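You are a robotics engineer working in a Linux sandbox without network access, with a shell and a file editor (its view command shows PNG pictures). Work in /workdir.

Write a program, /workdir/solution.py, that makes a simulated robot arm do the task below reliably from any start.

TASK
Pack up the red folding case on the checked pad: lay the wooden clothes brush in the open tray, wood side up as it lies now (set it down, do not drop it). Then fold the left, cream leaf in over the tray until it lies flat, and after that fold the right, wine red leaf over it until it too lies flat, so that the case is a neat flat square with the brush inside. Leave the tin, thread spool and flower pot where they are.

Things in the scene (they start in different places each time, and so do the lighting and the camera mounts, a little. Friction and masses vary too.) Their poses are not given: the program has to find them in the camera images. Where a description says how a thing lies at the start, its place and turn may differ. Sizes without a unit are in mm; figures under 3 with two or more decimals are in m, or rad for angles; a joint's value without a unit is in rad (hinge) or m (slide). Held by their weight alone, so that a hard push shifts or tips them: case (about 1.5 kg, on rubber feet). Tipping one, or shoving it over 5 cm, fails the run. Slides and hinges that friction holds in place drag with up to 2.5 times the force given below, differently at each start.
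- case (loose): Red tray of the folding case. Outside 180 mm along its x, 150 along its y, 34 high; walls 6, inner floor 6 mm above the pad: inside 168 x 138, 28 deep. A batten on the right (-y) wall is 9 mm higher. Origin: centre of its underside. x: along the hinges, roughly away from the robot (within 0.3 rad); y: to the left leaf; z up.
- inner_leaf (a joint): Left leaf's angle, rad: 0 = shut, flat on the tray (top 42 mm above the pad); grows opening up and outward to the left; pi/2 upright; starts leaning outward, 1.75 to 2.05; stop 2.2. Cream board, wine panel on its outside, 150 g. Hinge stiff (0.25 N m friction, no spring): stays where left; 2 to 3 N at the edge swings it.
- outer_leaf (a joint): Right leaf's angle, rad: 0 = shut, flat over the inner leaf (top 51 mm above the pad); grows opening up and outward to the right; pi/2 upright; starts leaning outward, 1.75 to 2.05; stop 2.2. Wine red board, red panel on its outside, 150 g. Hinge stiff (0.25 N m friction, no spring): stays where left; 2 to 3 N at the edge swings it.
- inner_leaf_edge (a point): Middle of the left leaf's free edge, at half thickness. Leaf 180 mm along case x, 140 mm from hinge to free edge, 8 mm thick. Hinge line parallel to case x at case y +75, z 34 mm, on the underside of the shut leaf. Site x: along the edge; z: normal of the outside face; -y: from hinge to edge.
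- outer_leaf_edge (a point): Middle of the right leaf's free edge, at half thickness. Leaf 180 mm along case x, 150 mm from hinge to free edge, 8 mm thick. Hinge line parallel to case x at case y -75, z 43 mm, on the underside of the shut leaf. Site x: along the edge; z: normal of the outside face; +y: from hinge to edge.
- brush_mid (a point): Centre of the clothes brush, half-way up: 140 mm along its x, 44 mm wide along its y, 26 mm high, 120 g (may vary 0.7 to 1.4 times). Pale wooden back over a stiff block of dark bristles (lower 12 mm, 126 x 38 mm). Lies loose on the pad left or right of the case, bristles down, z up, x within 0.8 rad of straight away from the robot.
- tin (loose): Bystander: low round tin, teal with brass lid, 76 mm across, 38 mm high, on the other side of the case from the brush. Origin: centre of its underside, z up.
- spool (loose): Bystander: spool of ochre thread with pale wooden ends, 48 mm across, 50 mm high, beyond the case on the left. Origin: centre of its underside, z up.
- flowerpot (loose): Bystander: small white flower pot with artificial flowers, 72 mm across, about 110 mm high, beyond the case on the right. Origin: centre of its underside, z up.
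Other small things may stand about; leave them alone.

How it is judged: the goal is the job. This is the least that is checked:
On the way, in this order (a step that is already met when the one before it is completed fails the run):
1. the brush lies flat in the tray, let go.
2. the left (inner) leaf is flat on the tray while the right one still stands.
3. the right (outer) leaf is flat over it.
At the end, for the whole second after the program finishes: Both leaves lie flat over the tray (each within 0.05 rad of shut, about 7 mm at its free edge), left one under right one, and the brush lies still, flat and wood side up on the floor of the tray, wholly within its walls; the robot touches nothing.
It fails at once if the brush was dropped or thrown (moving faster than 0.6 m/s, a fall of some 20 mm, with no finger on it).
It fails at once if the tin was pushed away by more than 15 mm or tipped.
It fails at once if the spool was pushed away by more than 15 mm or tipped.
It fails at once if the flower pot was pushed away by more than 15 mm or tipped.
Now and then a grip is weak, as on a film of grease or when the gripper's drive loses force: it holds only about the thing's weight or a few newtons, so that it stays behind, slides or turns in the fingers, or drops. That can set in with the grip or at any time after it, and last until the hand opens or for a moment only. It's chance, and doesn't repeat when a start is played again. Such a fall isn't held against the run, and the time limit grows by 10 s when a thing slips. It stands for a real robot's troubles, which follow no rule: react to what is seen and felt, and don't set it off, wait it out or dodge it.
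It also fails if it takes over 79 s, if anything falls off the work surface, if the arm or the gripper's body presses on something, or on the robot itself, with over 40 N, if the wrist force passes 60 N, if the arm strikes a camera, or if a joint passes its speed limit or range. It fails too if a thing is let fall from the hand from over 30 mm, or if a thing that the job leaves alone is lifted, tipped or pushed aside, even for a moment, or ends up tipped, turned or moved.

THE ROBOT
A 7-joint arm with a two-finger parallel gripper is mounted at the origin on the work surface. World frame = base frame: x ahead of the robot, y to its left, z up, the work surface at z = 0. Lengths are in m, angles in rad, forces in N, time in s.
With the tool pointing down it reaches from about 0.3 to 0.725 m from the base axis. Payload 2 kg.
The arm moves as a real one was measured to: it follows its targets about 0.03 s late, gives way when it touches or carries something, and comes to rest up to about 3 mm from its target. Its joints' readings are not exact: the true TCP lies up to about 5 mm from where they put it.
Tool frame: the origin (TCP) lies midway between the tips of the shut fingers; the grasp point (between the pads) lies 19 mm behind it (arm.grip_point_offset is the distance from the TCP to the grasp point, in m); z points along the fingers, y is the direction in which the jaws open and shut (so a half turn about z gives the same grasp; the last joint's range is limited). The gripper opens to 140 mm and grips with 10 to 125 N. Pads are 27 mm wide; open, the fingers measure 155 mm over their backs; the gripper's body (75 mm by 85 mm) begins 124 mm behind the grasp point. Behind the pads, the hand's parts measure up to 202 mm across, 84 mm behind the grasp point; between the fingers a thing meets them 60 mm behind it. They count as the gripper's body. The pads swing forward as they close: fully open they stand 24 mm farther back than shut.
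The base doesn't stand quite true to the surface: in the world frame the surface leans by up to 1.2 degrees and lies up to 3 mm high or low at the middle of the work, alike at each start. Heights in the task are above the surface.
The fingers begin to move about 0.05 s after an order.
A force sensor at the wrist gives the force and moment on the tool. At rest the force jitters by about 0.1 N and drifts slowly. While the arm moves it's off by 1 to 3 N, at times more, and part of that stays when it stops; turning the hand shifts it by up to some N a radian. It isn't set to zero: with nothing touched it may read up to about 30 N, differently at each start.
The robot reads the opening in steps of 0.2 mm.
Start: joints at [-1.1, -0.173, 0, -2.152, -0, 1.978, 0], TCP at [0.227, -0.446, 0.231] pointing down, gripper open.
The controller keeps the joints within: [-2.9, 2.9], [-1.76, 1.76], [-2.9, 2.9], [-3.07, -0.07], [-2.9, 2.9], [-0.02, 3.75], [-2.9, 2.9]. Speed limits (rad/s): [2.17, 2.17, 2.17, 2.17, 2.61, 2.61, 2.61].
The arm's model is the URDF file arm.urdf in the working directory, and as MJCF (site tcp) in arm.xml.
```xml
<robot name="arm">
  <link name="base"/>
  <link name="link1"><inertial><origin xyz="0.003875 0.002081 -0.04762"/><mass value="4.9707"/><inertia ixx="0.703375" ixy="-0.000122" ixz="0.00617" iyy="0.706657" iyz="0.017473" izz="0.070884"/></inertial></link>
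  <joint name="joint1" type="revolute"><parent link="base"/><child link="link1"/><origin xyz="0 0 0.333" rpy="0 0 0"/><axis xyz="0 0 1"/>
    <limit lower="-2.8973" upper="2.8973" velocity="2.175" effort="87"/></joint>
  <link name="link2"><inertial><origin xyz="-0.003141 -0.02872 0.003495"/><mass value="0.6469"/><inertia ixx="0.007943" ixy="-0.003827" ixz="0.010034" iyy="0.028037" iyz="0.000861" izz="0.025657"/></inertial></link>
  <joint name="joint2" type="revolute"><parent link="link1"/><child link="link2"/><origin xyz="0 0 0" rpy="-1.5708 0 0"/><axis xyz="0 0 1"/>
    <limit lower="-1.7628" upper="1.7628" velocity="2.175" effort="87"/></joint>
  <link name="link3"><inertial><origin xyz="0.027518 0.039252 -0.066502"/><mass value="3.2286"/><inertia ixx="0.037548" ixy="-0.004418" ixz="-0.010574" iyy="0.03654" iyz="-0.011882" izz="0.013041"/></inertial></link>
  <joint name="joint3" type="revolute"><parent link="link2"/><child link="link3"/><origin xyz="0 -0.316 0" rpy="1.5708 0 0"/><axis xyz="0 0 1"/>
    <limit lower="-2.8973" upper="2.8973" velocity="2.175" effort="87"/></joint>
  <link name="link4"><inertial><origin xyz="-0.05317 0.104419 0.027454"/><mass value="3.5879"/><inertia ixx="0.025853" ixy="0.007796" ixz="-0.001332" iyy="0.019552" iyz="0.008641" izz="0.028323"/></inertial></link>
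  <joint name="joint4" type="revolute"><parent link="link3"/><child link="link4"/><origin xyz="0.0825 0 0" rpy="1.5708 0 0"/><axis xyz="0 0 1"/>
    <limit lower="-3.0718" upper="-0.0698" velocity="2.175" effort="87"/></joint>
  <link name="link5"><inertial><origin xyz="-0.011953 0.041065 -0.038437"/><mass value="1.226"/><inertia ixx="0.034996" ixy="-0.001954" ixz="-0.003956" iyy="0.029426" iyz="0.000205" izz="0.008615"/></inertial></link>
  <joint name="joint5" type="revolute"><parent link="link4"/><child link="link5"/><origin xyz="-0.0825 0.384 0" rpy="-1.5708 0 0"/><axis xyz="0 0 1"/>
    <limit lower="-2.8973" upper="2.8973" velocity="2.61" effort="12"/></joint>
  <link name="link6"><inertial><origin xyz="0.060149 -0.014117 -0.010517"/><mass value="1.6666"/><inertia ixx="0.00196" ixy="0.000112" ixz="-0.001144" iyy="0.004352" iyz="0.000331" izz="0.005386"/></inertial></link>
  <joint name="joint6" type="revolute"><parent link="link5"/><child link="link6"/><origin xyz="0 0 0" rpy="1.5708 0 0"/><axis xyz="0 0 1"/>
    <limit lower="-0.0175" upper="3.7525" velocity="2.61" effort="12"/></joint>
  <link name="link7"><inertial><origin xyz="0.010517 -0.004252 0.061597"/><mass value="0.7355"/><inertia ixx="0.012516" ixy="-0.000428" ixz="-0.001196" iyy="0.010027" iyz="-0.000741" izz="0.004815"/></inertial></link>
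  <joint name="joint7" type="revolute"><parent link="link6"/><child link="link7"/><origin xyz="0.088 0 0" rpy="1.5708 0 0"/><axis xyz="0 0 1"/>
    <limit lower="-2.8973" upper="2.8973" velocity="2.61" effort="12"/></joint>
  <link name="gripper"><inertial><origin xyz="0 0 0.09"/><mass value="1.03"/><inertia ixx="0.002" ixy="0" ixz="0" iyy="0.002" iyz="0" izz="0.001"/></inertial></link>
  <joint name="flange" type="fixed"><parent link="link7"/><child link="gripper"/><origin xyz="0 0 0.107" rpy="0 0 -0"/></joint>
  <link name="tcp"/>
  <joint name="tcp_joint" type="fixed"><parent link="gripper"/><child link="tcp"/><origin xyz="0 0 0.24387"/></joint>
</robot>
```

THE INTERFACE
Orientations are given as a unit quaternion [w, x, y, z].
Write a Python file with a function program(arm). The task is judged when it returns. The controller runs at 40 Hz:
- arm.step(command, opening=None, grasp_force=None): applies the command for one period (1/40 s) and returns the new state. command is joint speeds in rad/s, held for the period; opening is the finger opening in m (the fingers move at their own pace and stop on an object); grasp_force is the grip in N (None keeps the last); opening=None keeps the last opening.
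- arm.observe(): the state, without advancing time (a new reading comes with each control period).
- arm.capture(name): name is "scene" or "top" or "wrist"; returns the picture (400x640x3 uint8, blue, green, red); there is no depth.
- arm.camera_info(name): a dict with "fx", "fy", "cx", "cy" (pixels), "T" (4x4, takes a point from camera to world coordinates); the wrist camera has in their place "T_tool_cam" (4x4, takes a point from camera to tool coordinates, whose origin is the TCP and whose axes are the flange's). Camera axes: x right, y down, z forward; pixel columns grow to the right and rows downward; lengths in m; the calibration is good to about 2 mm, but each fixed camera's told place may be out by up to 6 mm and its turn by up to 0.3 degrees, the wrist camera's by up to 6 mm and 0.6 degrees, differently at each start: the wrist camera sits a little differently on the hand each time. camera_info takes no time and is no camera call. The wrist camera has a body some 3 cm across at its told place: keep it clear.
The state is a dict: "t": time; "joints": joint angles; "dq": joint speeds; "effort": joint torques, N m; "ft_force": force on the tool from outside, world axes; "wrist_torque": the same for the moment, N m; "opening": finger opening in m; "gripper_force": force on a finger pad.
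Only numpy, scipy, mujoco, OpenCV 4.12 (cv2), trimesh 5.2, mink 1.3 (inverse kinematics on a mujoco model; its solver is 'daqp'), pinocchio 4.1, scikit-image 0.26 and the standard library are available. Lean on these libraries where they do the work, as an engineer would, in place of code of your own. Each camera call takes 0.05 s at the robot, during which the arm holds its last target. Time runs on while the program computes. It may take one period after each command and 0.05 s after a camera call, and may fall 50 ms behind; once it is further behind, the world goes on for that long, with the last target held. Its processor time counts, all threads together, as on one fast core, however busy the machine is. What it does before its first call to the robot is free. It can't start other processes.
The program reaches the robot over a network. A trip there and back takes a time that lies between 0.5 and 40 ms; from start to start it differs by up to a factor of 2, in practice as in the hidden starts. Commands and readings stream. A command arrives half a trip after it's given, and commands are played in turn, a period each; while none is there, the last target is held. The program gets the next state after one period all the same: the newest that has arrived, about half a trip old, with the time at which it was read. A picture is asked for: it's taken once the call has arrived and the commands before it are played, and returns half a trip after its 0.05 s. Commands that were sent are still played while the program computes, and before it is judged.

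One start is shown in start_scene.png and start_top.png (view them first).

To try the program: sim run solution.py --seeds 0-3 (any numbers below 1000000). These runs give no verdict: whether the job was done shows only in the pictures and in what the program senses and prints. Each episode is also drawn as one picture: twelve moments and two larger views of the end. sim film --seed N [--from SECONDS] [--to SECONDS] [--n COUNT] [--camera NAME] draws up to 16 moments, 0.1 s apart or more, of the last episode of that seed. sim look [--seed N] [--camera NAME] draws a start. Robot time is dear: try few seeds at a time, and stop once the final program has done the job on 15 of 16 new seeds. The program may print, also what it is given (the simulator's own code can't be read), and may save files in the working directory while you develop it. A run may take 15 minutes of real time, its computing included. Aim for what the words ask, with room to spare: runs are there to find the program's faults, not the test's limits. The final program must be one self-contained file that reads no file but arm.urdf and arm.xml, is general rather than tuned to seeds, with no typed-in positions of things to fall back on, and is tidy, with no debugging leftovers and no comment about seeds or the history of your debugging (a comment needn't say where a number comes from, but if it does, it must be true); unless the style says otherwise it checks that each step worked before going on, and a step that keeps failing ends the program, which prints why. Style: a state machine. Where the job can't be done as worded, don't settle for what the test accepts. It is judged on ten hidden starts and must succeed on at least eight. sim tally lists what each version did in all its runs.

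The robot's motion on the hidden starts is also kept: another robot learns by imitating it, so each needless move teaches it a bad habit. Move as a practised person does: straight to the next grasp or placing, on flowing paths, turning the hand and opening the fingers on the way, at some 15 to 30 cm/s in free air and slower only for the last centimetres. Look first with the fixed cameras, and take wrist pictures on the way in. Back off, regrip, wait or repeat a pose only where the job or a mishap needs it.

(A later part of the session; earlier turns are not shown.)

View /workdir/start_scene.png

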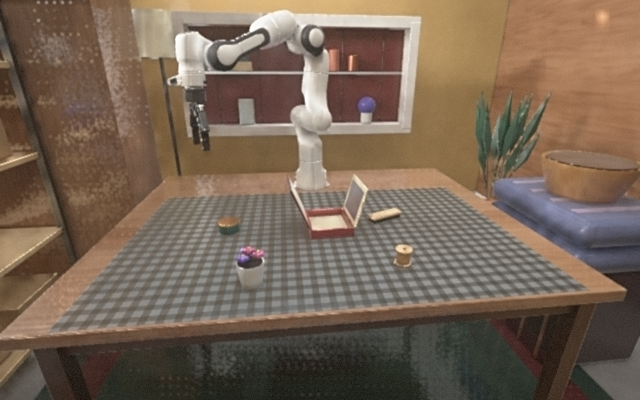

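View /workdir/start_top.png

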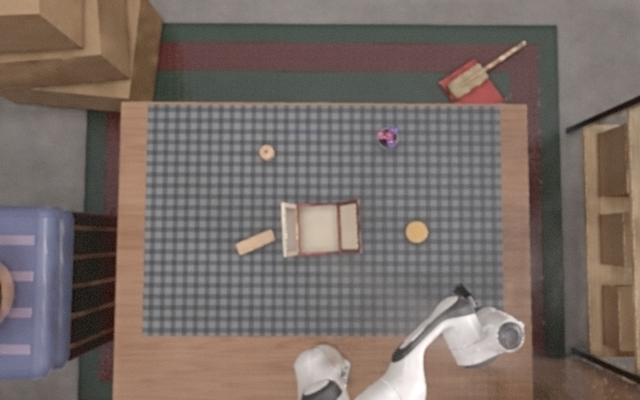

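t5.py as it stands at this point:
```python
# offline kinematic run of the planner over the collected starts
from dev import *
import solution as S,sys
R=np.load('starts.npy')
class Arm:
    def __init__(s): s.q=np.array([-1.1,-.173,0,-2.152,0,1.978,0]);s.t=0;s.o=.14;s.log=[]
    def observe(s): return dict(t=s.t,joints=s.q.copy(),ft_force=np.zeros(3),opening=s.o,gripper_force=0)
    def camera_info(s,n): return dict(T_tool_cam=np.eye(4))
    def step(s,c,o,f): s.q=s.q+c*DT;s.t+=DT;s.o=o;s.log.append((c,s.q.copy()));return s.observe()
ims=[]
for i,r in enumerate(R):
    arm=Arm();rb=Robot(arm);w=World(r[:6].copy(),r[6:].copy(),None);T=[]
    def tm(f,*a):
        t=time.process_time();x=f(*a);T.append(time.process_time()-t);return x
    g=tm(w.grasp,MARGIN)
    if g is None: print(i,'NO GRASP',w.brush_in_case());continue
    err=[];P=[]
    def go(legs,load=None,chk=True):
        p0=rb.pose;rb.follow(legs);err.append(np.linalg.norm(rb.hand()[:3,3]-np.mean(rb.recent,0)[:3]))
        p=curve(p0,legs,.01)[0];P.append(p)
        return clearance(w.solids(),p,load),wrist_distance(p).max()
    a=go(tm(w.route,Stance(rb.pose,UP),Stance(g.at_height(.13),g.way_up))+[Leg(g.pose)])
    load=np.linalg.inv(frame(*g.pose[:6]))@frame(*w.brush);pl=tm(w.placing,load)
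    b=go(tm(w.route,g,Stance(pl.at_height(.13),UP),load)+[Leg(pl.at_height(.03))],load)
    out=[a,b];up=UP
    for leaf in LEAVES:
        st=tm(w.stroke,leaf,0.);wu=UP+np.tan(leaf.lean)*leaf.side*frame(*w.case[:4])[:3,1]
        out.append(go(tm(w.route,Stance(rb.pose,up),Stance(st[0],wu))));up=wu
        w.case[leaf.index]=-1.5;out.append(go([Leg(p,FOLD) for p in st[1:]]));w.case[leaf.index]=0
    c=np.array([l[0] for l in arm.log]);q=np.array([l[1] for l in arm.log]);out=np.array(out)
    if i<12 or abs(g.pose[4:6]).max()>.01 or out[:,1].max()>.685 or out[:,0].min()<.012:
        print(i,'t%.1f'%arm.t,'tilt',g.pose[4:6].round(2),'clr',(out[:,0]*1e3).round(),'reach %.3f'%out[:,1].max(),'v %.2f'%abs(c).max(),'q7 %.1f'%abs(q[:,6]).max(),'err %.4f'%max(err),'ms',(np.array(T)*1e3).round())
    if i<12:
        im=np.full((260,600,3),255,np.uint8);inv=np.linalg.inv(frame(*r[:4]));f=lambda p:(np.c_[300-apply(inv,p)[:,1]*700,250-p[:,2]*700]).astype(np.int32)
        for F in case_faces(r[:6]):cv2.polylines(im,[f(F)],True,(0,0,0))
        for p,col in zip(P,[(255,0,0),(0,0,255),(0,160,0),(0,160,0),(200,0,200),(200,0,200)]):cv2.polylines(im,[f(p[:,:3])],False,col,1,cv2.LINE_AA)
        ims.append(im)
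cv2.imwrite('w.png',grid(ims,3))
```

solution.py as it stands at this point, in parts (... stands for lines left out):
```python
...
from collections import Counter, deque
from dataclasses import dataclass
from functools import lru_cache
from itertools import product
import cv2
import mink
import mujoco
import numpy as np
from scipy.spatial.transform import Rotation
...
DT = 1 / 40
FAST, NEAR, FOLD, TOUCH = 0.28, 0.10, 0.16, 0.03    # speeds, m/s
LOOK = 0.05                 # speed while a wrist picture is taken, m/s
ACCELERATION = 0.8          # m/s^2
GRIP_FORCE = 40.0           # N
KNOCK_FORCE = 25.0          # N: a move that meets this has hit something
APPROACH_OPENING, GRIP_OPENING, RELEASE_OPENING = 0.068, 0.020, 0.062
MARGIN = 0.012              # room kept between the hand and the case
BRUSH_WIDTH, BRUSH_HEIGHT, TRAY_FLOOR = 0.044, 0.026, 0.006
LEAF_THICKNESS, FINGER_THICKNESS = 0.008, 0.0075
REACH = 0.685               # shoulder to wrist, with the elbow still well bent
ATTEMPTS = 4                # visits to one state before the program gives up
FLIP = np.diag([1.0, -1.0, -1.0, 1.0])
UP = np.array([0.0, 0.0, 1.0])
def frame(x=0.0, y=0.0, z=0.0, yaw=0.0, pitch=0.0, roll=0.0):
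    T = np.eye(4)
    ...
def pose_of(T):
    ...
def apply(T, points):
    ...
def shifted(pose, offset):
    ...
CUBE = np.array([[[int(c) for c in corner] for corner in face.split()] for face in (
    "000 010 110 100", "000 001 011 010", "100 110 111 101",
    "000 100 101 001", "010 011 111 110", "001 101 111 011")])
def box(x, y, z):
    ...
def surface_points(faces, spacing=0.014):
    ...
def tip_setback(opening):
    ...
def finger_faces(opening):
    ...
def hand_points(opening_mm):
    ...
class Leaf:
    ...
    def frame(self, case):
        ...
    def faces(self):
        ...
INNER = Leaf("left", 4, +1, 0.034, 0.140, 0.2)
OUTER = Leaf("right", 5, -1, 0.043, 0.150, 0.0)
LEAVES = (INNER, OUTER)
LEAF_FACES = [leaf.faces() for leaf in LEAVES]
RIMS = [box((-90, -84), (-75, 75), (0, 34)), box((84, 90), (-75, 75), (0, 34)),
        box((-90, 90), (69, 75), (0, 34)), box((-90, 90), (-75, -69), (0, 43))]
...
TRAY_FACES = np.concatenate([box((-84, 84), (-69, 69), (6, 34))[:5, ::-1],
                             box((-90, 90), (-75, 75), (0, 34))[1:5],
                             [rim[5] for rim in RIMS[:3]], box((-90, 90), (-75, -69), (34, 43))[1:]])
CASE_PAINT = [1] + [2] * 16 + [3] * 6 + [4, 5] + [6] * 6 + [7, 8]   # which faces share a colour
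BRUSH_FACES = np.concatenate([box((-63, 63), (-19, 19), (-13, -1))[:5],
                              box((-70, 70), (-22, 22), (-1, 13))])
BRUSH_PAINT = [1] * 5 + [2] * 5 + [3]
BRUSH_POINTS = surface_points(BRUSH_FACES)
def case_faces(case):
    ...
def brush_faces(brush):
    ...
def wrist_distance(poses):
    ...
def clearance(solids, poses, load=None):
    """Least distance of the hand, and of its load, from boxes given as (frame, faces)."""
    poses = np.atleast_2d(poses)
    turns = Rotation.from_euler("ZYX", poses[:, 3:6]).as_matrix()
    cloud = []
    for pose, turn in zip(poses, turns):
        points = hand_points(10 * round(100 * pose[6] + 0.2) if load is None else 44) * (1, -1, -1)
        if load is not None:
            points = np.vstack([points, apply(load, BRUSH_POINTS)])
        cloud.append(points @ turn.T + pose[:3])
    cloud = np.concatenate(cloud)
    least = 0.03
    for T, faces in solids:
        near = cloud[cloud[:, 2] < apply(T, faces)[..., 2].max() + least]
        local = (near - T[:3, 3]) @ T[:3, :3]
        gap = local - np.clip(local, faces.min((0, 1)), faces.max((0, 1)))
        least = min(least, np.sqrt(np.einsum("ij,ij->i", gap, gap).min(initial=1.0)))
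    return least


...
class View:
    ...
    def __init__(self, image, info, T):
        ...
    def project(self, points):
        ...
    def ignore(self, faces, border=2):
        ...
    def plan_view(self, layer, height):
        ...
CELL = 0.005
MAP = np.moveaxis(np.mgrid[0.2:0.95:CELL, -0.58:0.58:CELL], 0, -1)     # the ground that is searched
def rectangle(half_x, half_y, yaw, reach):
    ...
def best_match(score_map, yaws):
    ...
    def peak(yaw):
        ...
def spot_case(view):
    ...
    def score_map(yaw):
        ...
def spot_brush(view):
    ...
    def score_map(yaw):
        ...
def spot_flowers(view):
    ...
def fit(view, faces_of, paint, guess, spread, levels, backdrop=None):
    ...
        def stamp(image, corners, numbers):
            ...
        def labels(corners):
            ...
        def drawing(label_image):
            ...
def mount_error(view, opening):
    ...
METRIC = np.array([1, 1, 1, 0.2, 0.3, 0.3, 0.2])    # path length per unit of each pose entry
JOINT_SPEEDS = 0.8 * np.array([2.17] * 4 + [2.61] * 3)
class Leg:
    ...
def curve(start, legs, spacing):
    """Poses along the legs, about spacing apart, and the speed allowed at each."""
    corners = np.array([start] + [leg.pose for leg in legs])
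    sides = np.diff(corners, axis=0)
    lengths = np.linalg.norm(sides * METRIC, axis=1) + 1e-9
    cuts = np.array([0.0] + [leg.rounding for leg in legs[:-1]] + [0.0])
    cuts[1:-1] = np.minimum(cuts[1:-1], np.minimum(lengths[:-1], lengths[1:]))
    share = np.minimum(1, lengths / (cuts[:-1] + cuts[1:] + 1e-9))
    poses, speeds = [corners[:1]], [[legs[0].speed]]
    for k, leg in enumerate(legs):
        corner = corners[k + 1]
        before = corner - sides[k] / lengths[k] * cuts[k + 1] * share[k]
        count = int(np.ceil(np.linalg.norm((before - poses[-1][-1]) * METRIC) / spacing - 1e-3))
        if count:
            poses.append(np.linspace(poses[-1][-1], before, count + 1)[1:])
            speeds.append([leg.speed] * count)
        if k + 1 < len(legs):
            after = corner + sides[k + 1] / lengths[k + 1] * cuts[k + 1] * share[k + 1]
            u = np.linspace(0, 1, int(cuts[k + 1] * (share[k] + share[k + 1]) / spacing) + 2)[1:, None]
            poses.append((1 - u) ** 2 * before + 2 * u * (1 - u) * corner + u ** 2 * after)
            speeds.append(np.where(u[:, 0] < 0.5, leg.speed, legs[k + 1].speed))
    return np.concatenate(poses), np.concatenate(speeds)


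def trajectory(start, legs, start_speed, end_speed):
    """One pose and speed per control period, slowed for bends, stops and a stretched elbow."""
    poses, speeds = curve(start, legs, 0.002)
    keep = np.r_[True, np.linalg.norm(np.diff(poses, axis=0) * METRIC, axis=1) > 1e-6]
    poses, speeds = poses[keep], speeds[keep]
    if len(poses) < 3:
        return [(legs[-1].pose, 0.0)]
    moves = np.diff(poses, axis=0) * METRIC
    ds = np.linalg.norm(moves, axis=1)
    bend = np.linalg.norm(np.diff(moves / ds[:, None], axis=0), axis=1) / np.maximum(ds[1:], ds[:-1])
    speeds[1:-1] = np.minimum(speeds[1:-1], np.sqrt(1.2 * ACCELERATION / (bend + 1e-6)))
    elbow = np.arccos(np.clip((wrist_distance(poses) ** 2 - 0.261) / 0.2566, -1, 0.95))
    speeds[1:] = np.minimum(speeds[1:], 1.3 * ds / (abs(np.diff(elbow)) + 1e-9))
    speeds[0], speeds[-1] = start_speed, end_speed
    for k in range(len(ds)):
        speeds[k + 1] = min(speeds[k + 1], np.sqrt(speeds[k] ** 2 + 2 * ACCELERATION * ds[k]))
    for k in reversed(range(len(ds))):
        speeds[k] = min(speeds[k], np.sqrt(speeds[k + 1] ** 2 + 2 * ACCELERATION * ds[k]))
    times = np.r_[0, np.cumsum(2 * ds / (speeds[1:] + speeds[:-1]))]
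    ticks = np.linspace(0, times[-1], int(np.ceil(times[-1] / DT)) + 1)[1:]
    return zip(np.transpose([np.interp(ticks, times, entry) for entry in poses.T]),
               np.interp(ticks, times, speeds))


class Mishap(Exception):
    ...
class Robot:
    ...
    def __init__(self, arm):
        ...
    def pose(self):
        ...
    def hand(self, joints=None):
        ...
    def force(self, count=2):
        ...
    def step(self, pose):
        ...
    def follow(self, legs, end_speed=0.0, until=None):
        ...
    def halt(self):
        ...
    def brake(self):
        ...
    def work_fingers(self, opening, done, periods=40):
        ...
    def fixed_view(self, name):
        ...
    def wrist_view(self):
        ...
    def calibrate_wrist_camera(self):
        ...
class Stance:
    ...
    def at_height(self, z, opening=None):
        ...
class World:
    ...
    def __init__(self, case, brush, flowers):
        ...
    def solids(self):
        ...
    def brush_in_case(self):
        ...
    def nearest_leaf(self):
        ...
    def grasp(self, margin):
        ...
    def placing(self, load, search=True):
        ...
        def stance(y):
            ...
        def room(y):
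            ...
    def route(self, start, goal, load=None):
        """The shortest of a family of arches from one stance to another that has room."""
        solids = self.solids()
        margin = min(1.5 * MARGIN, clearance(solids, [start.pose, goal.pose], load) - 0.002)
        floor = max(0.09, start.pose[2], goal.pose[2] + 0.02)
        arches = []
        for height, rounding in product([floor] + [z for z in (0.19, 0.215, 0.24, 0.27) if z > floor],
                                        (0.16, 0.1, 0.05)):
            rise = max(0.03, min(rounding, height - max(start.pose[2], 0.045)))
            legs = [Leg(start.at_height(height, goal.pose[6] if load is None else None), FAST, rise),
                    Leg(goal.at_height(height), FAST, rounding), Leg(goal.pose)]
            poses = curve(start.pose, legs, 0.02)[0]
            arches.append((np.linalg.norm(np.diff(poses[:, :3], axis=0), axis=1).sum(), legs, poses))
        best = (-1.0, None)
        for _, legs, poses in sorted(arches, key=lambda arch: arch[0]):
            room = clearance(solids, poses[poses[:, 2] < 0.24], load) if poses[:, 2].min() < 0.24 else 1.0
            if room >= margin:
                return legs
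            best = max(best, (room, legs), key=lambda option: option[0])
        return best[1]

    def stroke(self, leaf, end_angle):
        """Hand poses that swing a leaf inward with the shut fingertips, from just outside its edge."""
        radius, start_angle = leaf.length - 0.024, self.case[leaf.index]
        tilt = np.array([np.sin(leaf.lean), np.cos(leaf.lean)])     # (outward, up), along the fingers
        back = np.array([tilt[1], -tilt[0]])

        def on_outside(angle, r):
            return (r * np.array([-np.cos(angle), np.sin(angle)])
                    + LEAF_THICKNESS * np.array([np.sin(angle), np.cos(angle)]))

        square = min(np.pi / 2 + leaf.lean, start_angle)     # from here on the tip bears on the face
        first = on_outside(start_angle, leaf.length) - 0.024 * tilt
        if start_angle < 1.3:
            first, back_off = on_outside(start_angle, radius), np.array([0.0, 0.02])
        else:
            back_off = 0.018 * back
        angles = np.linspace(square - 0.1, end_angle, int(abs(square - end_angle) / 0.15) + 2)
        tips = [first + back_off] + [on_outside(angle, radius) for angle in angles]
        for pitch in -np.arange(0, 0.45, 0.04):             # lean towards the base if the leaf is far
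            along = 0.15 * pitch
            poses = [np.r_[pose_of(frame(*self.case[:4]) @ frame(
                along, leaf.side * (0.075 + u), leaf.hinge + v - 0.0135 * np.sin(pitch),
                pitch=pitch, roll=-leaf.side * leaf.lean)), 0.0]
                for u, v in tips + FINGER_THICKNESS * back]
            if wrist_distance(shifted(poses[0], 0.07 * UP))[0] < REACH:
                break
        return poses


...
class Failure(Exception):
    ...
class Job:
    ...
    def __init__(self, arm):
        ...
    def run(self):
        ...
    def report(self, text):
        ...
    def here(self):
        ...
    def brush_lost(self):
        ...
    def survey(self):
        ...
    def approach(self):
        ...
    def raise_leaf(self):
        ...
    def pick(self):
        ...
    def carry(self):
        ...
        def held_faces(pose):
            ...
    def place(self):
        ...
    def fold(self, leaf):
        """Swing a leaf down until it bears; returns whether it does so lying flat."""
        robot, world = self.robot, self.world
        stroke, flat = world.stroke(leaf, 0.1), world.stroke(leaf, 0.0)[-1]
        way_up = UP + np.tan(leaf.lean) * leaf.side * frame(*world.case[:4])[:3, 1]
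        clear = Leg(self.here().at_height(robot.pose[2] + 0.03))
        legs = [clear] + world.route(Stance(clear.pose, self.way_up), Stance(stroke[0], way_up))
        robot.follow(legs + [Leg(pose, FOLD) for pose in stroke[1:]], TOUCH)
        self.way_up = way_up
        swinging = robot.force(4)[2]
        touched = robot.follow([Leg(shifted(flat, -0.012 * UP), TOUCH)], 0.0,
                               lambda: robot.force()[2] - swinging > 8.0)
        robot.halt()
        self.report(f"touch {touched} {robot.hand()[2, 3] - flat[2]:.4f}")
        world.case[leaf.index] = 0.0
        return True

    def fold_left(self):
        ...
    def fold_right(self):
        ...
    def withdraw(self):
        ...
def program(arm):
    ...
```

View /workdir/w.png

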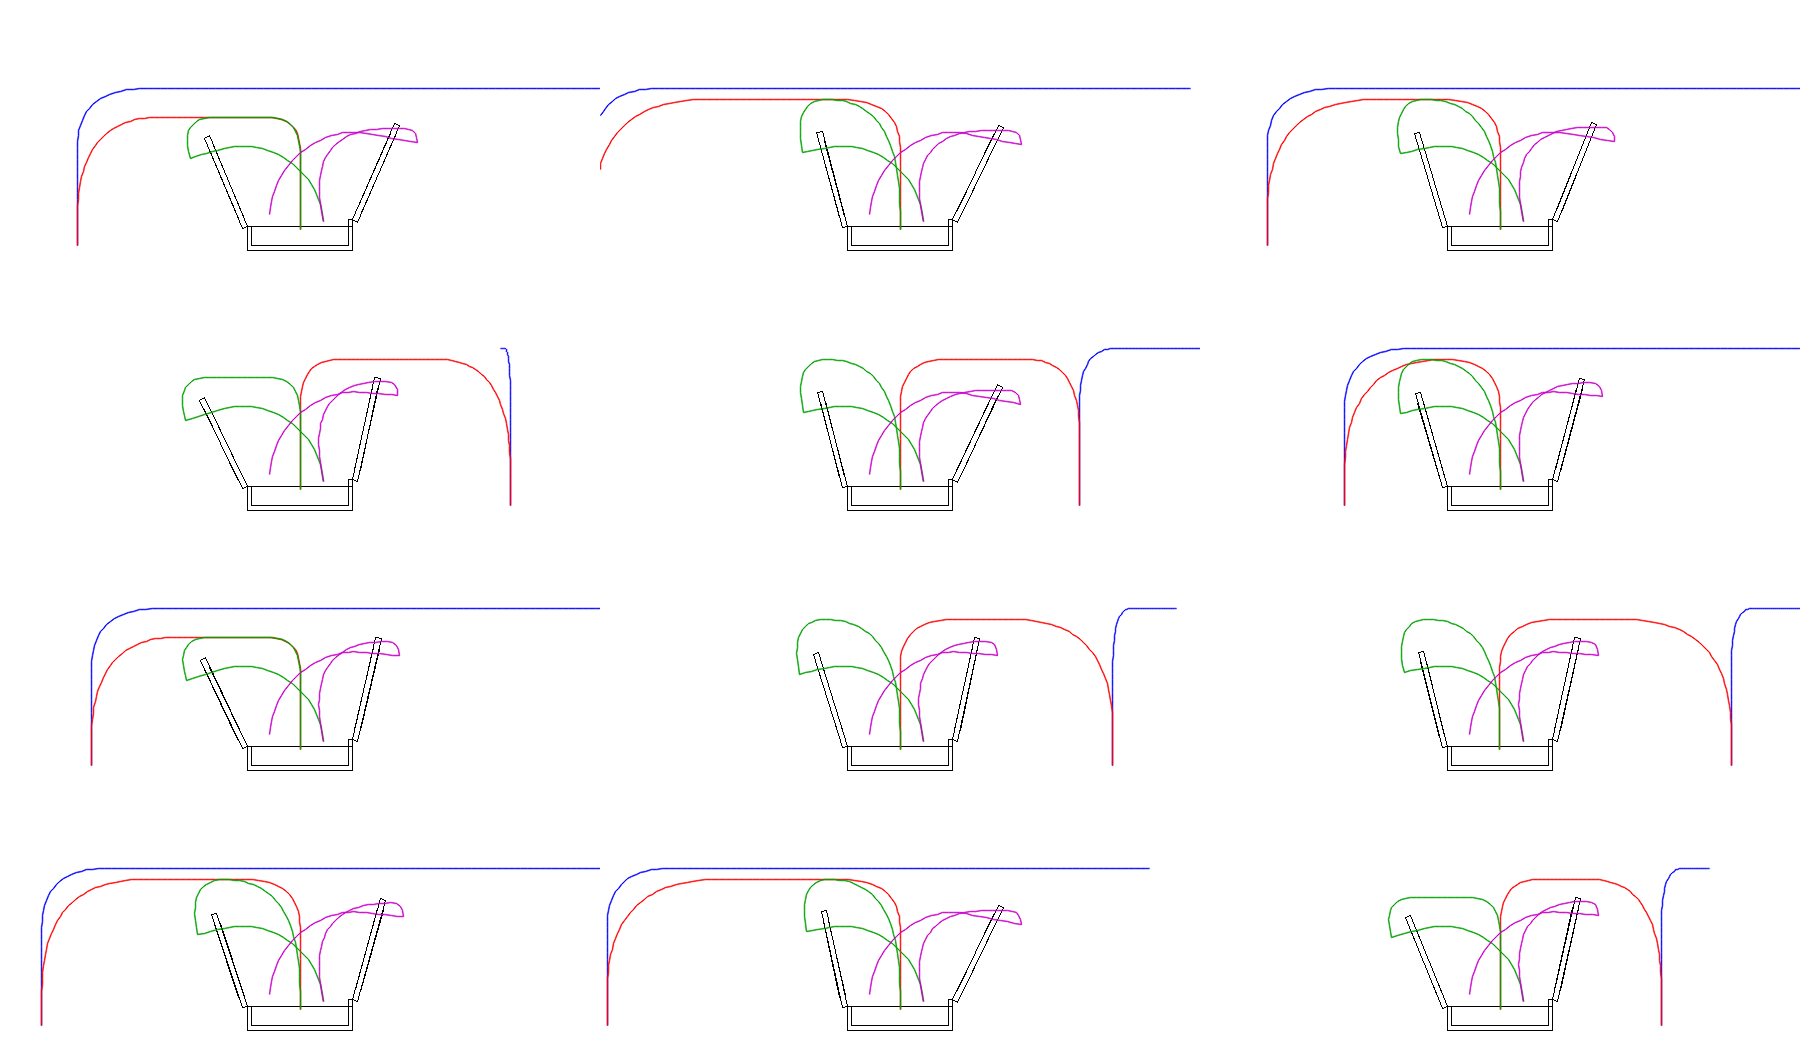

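```bash
cd /workdir; python - <<'E'
s=open('solution.py').read()
a=s.index('    cuts = np.array([0.0]');b=s.index('def trajectory(')
s=s[:a]+'''    roundings = np.array([0.0] + [leg.rounding for leg in legs[:-1]] + [0.0])
    # The shares of each side that go into the bends at its two ends.
    first, last = np.minimum(1, [roundings[:-1] / lengths, roundings[1:] / lengths])
    first, last = [first, last] / np.maximum(1, first + last)
    poses, speeds = [corners[:1]], [[legs[0].speed]]
    for k, leg in enumerate(legs):
        corner = corners[k + 1]
        before = corner - sides[k] * last[k]
        count = int(np.ceil(lengths[k] * (1 - first[k] - last[k]) / spacing - 1e-3))
        if count:
            poses.append(np.linspace(poses[-1][-1], before, count + 1)[1:])
            speeds.append([leg.speed] * count)
        if k + 1 < len(legs):
            after = corner + sides[k + 1] * first[k + 1]
            count = int((lengths[k] * last[k] + lengths[k + 1] * first[k + 1]) / spacing) + 1
            u = np.linspace(0, 1, count + 1)[1:, None]
            poses.append((1 - u) ** 2 * before + 2 * u * (1 - u) * corner + u ** 2 * after)
            speeds.append(np.where(u[:, 0] < 0.5, leg.speed, legs[k + 1].speed))
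    return np.concatenate(poses), np.concatenate(speeds)


'''+s[b:]
a=s.index('        solids = self.solids()\n        margin = min(');b=s.index('    def stroke(')
s=s[:a]+'''        solids = self.solids()
        free = start.at_height(min(start.pose[2] + 0.03, 0.075))    # straight out of any contact
        margin = min(1.5 * MARGIN, clearance(solids, [free, goal.pose], load) - 0.002)
        arches = []
        for height, rounding in product((0.12, 0.19, 0.21, 0.23, 0.25, 0.28), (0.2, 0.1, 0.05)):
            legs = [Leg(start.at_height(height, goal.pose[6]), FAST, rounding),
                    Leg(goal.at_height(max(height, goal.pose[2] + 0.04)), FAST, rounding), Leg(goal.pose)]
            if height <= start.pose[2]:
                del legs[0]
            poses = curve(free, legs, 0.015)[0]
            length = np.linalg.norm(np.diff(poses[:, :3], axis=0), axis=1).sum()
            arches.append((length - 0.2 * rounding, legs, poses))
        best = (-1.0, None)
        for _, legs, poses in sorted(arches, key=lambda arch: arch[0]):
            room = clearance(solids, poses, load)
            best = max(best, (room, legs), key=lambda option: option[0])
            if room >= margin:
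                break
        return ([Leg(free, FAST, 0.002)] if free[2] > start.pose[2] else []) + best[1]

'''+s[b:]
s=s.replace('''        clear = Leg(self.here().at_height(robot.pose[2] + 0.03))
        legs = [clear] + world.route(Stance(clear.pose, self.way_up), Stance(stroke[0], way_up))
''','''        legs = world.route(self.here(), Stance(stroke[0], way_up))
''')
s=s.replace('''        cloud.append(points @ turn.T + pose[:3])
''','''        cloud.append(points[points @ turn[2] < 0.23 - pose[2]] @ turn.T + pose[:3])
''')
open('solution.py','w').write(s)
s=open('t5.py').read()
s=s.replace("return clearance(w.solids(),p,load)","return clearance(w.solids(),p[p[:,2]>.065] if (p[:,2]>.065).any() else p,load)").replace("out[:,0].min()<.012","out[:,0].min()<.014").replace("i<12 or","i<3 or")
open('t5.py','w').write(s)
E
OMP_NUM_THREADS=1 python t5.py; cat solution.py rec_tail.py > run.py; sim run run.py --seeds 0-1
```

View /workdir/w.png

```text
0 t14.1 tilt [0. 0.] clr [30. 20. 17. 30. 16. 28.] reach 0.644 v 0.84 q7 1.3 err 0.0000 ms [ 8. 21.  4. 10.  1. 15.  1. 10.]
1 t14.7 tilt [0. 0.] clr [30. 28. 16. 30. 17. 28.] reach 0.620 v 0.92 q7 0.7 err 0.0000 ms [ 2.  3.  1. 13.  1.  8.  1.  9.]
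2 t13.8 tilt [0. 0.] clr [23. 30. 16. 30. 16. 28.] reach 0.481 v 0.89 q7 1.0 err 0.0000 ms [ 2.  4.  1. 13.  1.  9.  1. 10.]
38 t13.6 tilt [-0.24 -0.  ] clr [20. 30. 17. 30. 16. 28.] reach 0.531 v 1.12 q7 0.9 err 0.0000 ms [ 4.  3.  1. 12.  1.  8.  1. 11.]
73 t13.5 tilt [ 0.24 -0.06] clr [20. 27. 16. 30. 16. 28.] reach 0.634 v 0.97 q7 0.6 err 0.0000 ms [ 6.  4.  1.  9.  1.  9.  1. 10.]
seed 0: ran (5.04 s, 0.3 s of it while the program computed)
  peaks (forces smoothed over 0.04 s; joint_speed as a share of its limit): {'wrist_N': 18.43, 'joint_speed': 0.34}
  printed:
      0.0 s  survey
      0.0 s  approach
      2.8 s  pick
    Stopped: missed.
    rec 196384
seed 1: ran (1.73 s, 0.29 s of it while the program computed)
  peaks (forces smoothed over 0.04 s; joint_speed as a share of its limit): {'wrist_N': 0.04, 'joint_speed': 0.0}
  printed:
      0.0 s  survey
      0.0 s  approach
      0.0 s  raise_leaf
    Stopped: no room.
    rec a72854
seed 0 drawn, picture: /workdir/pics/film_17_0.png
2 run
```

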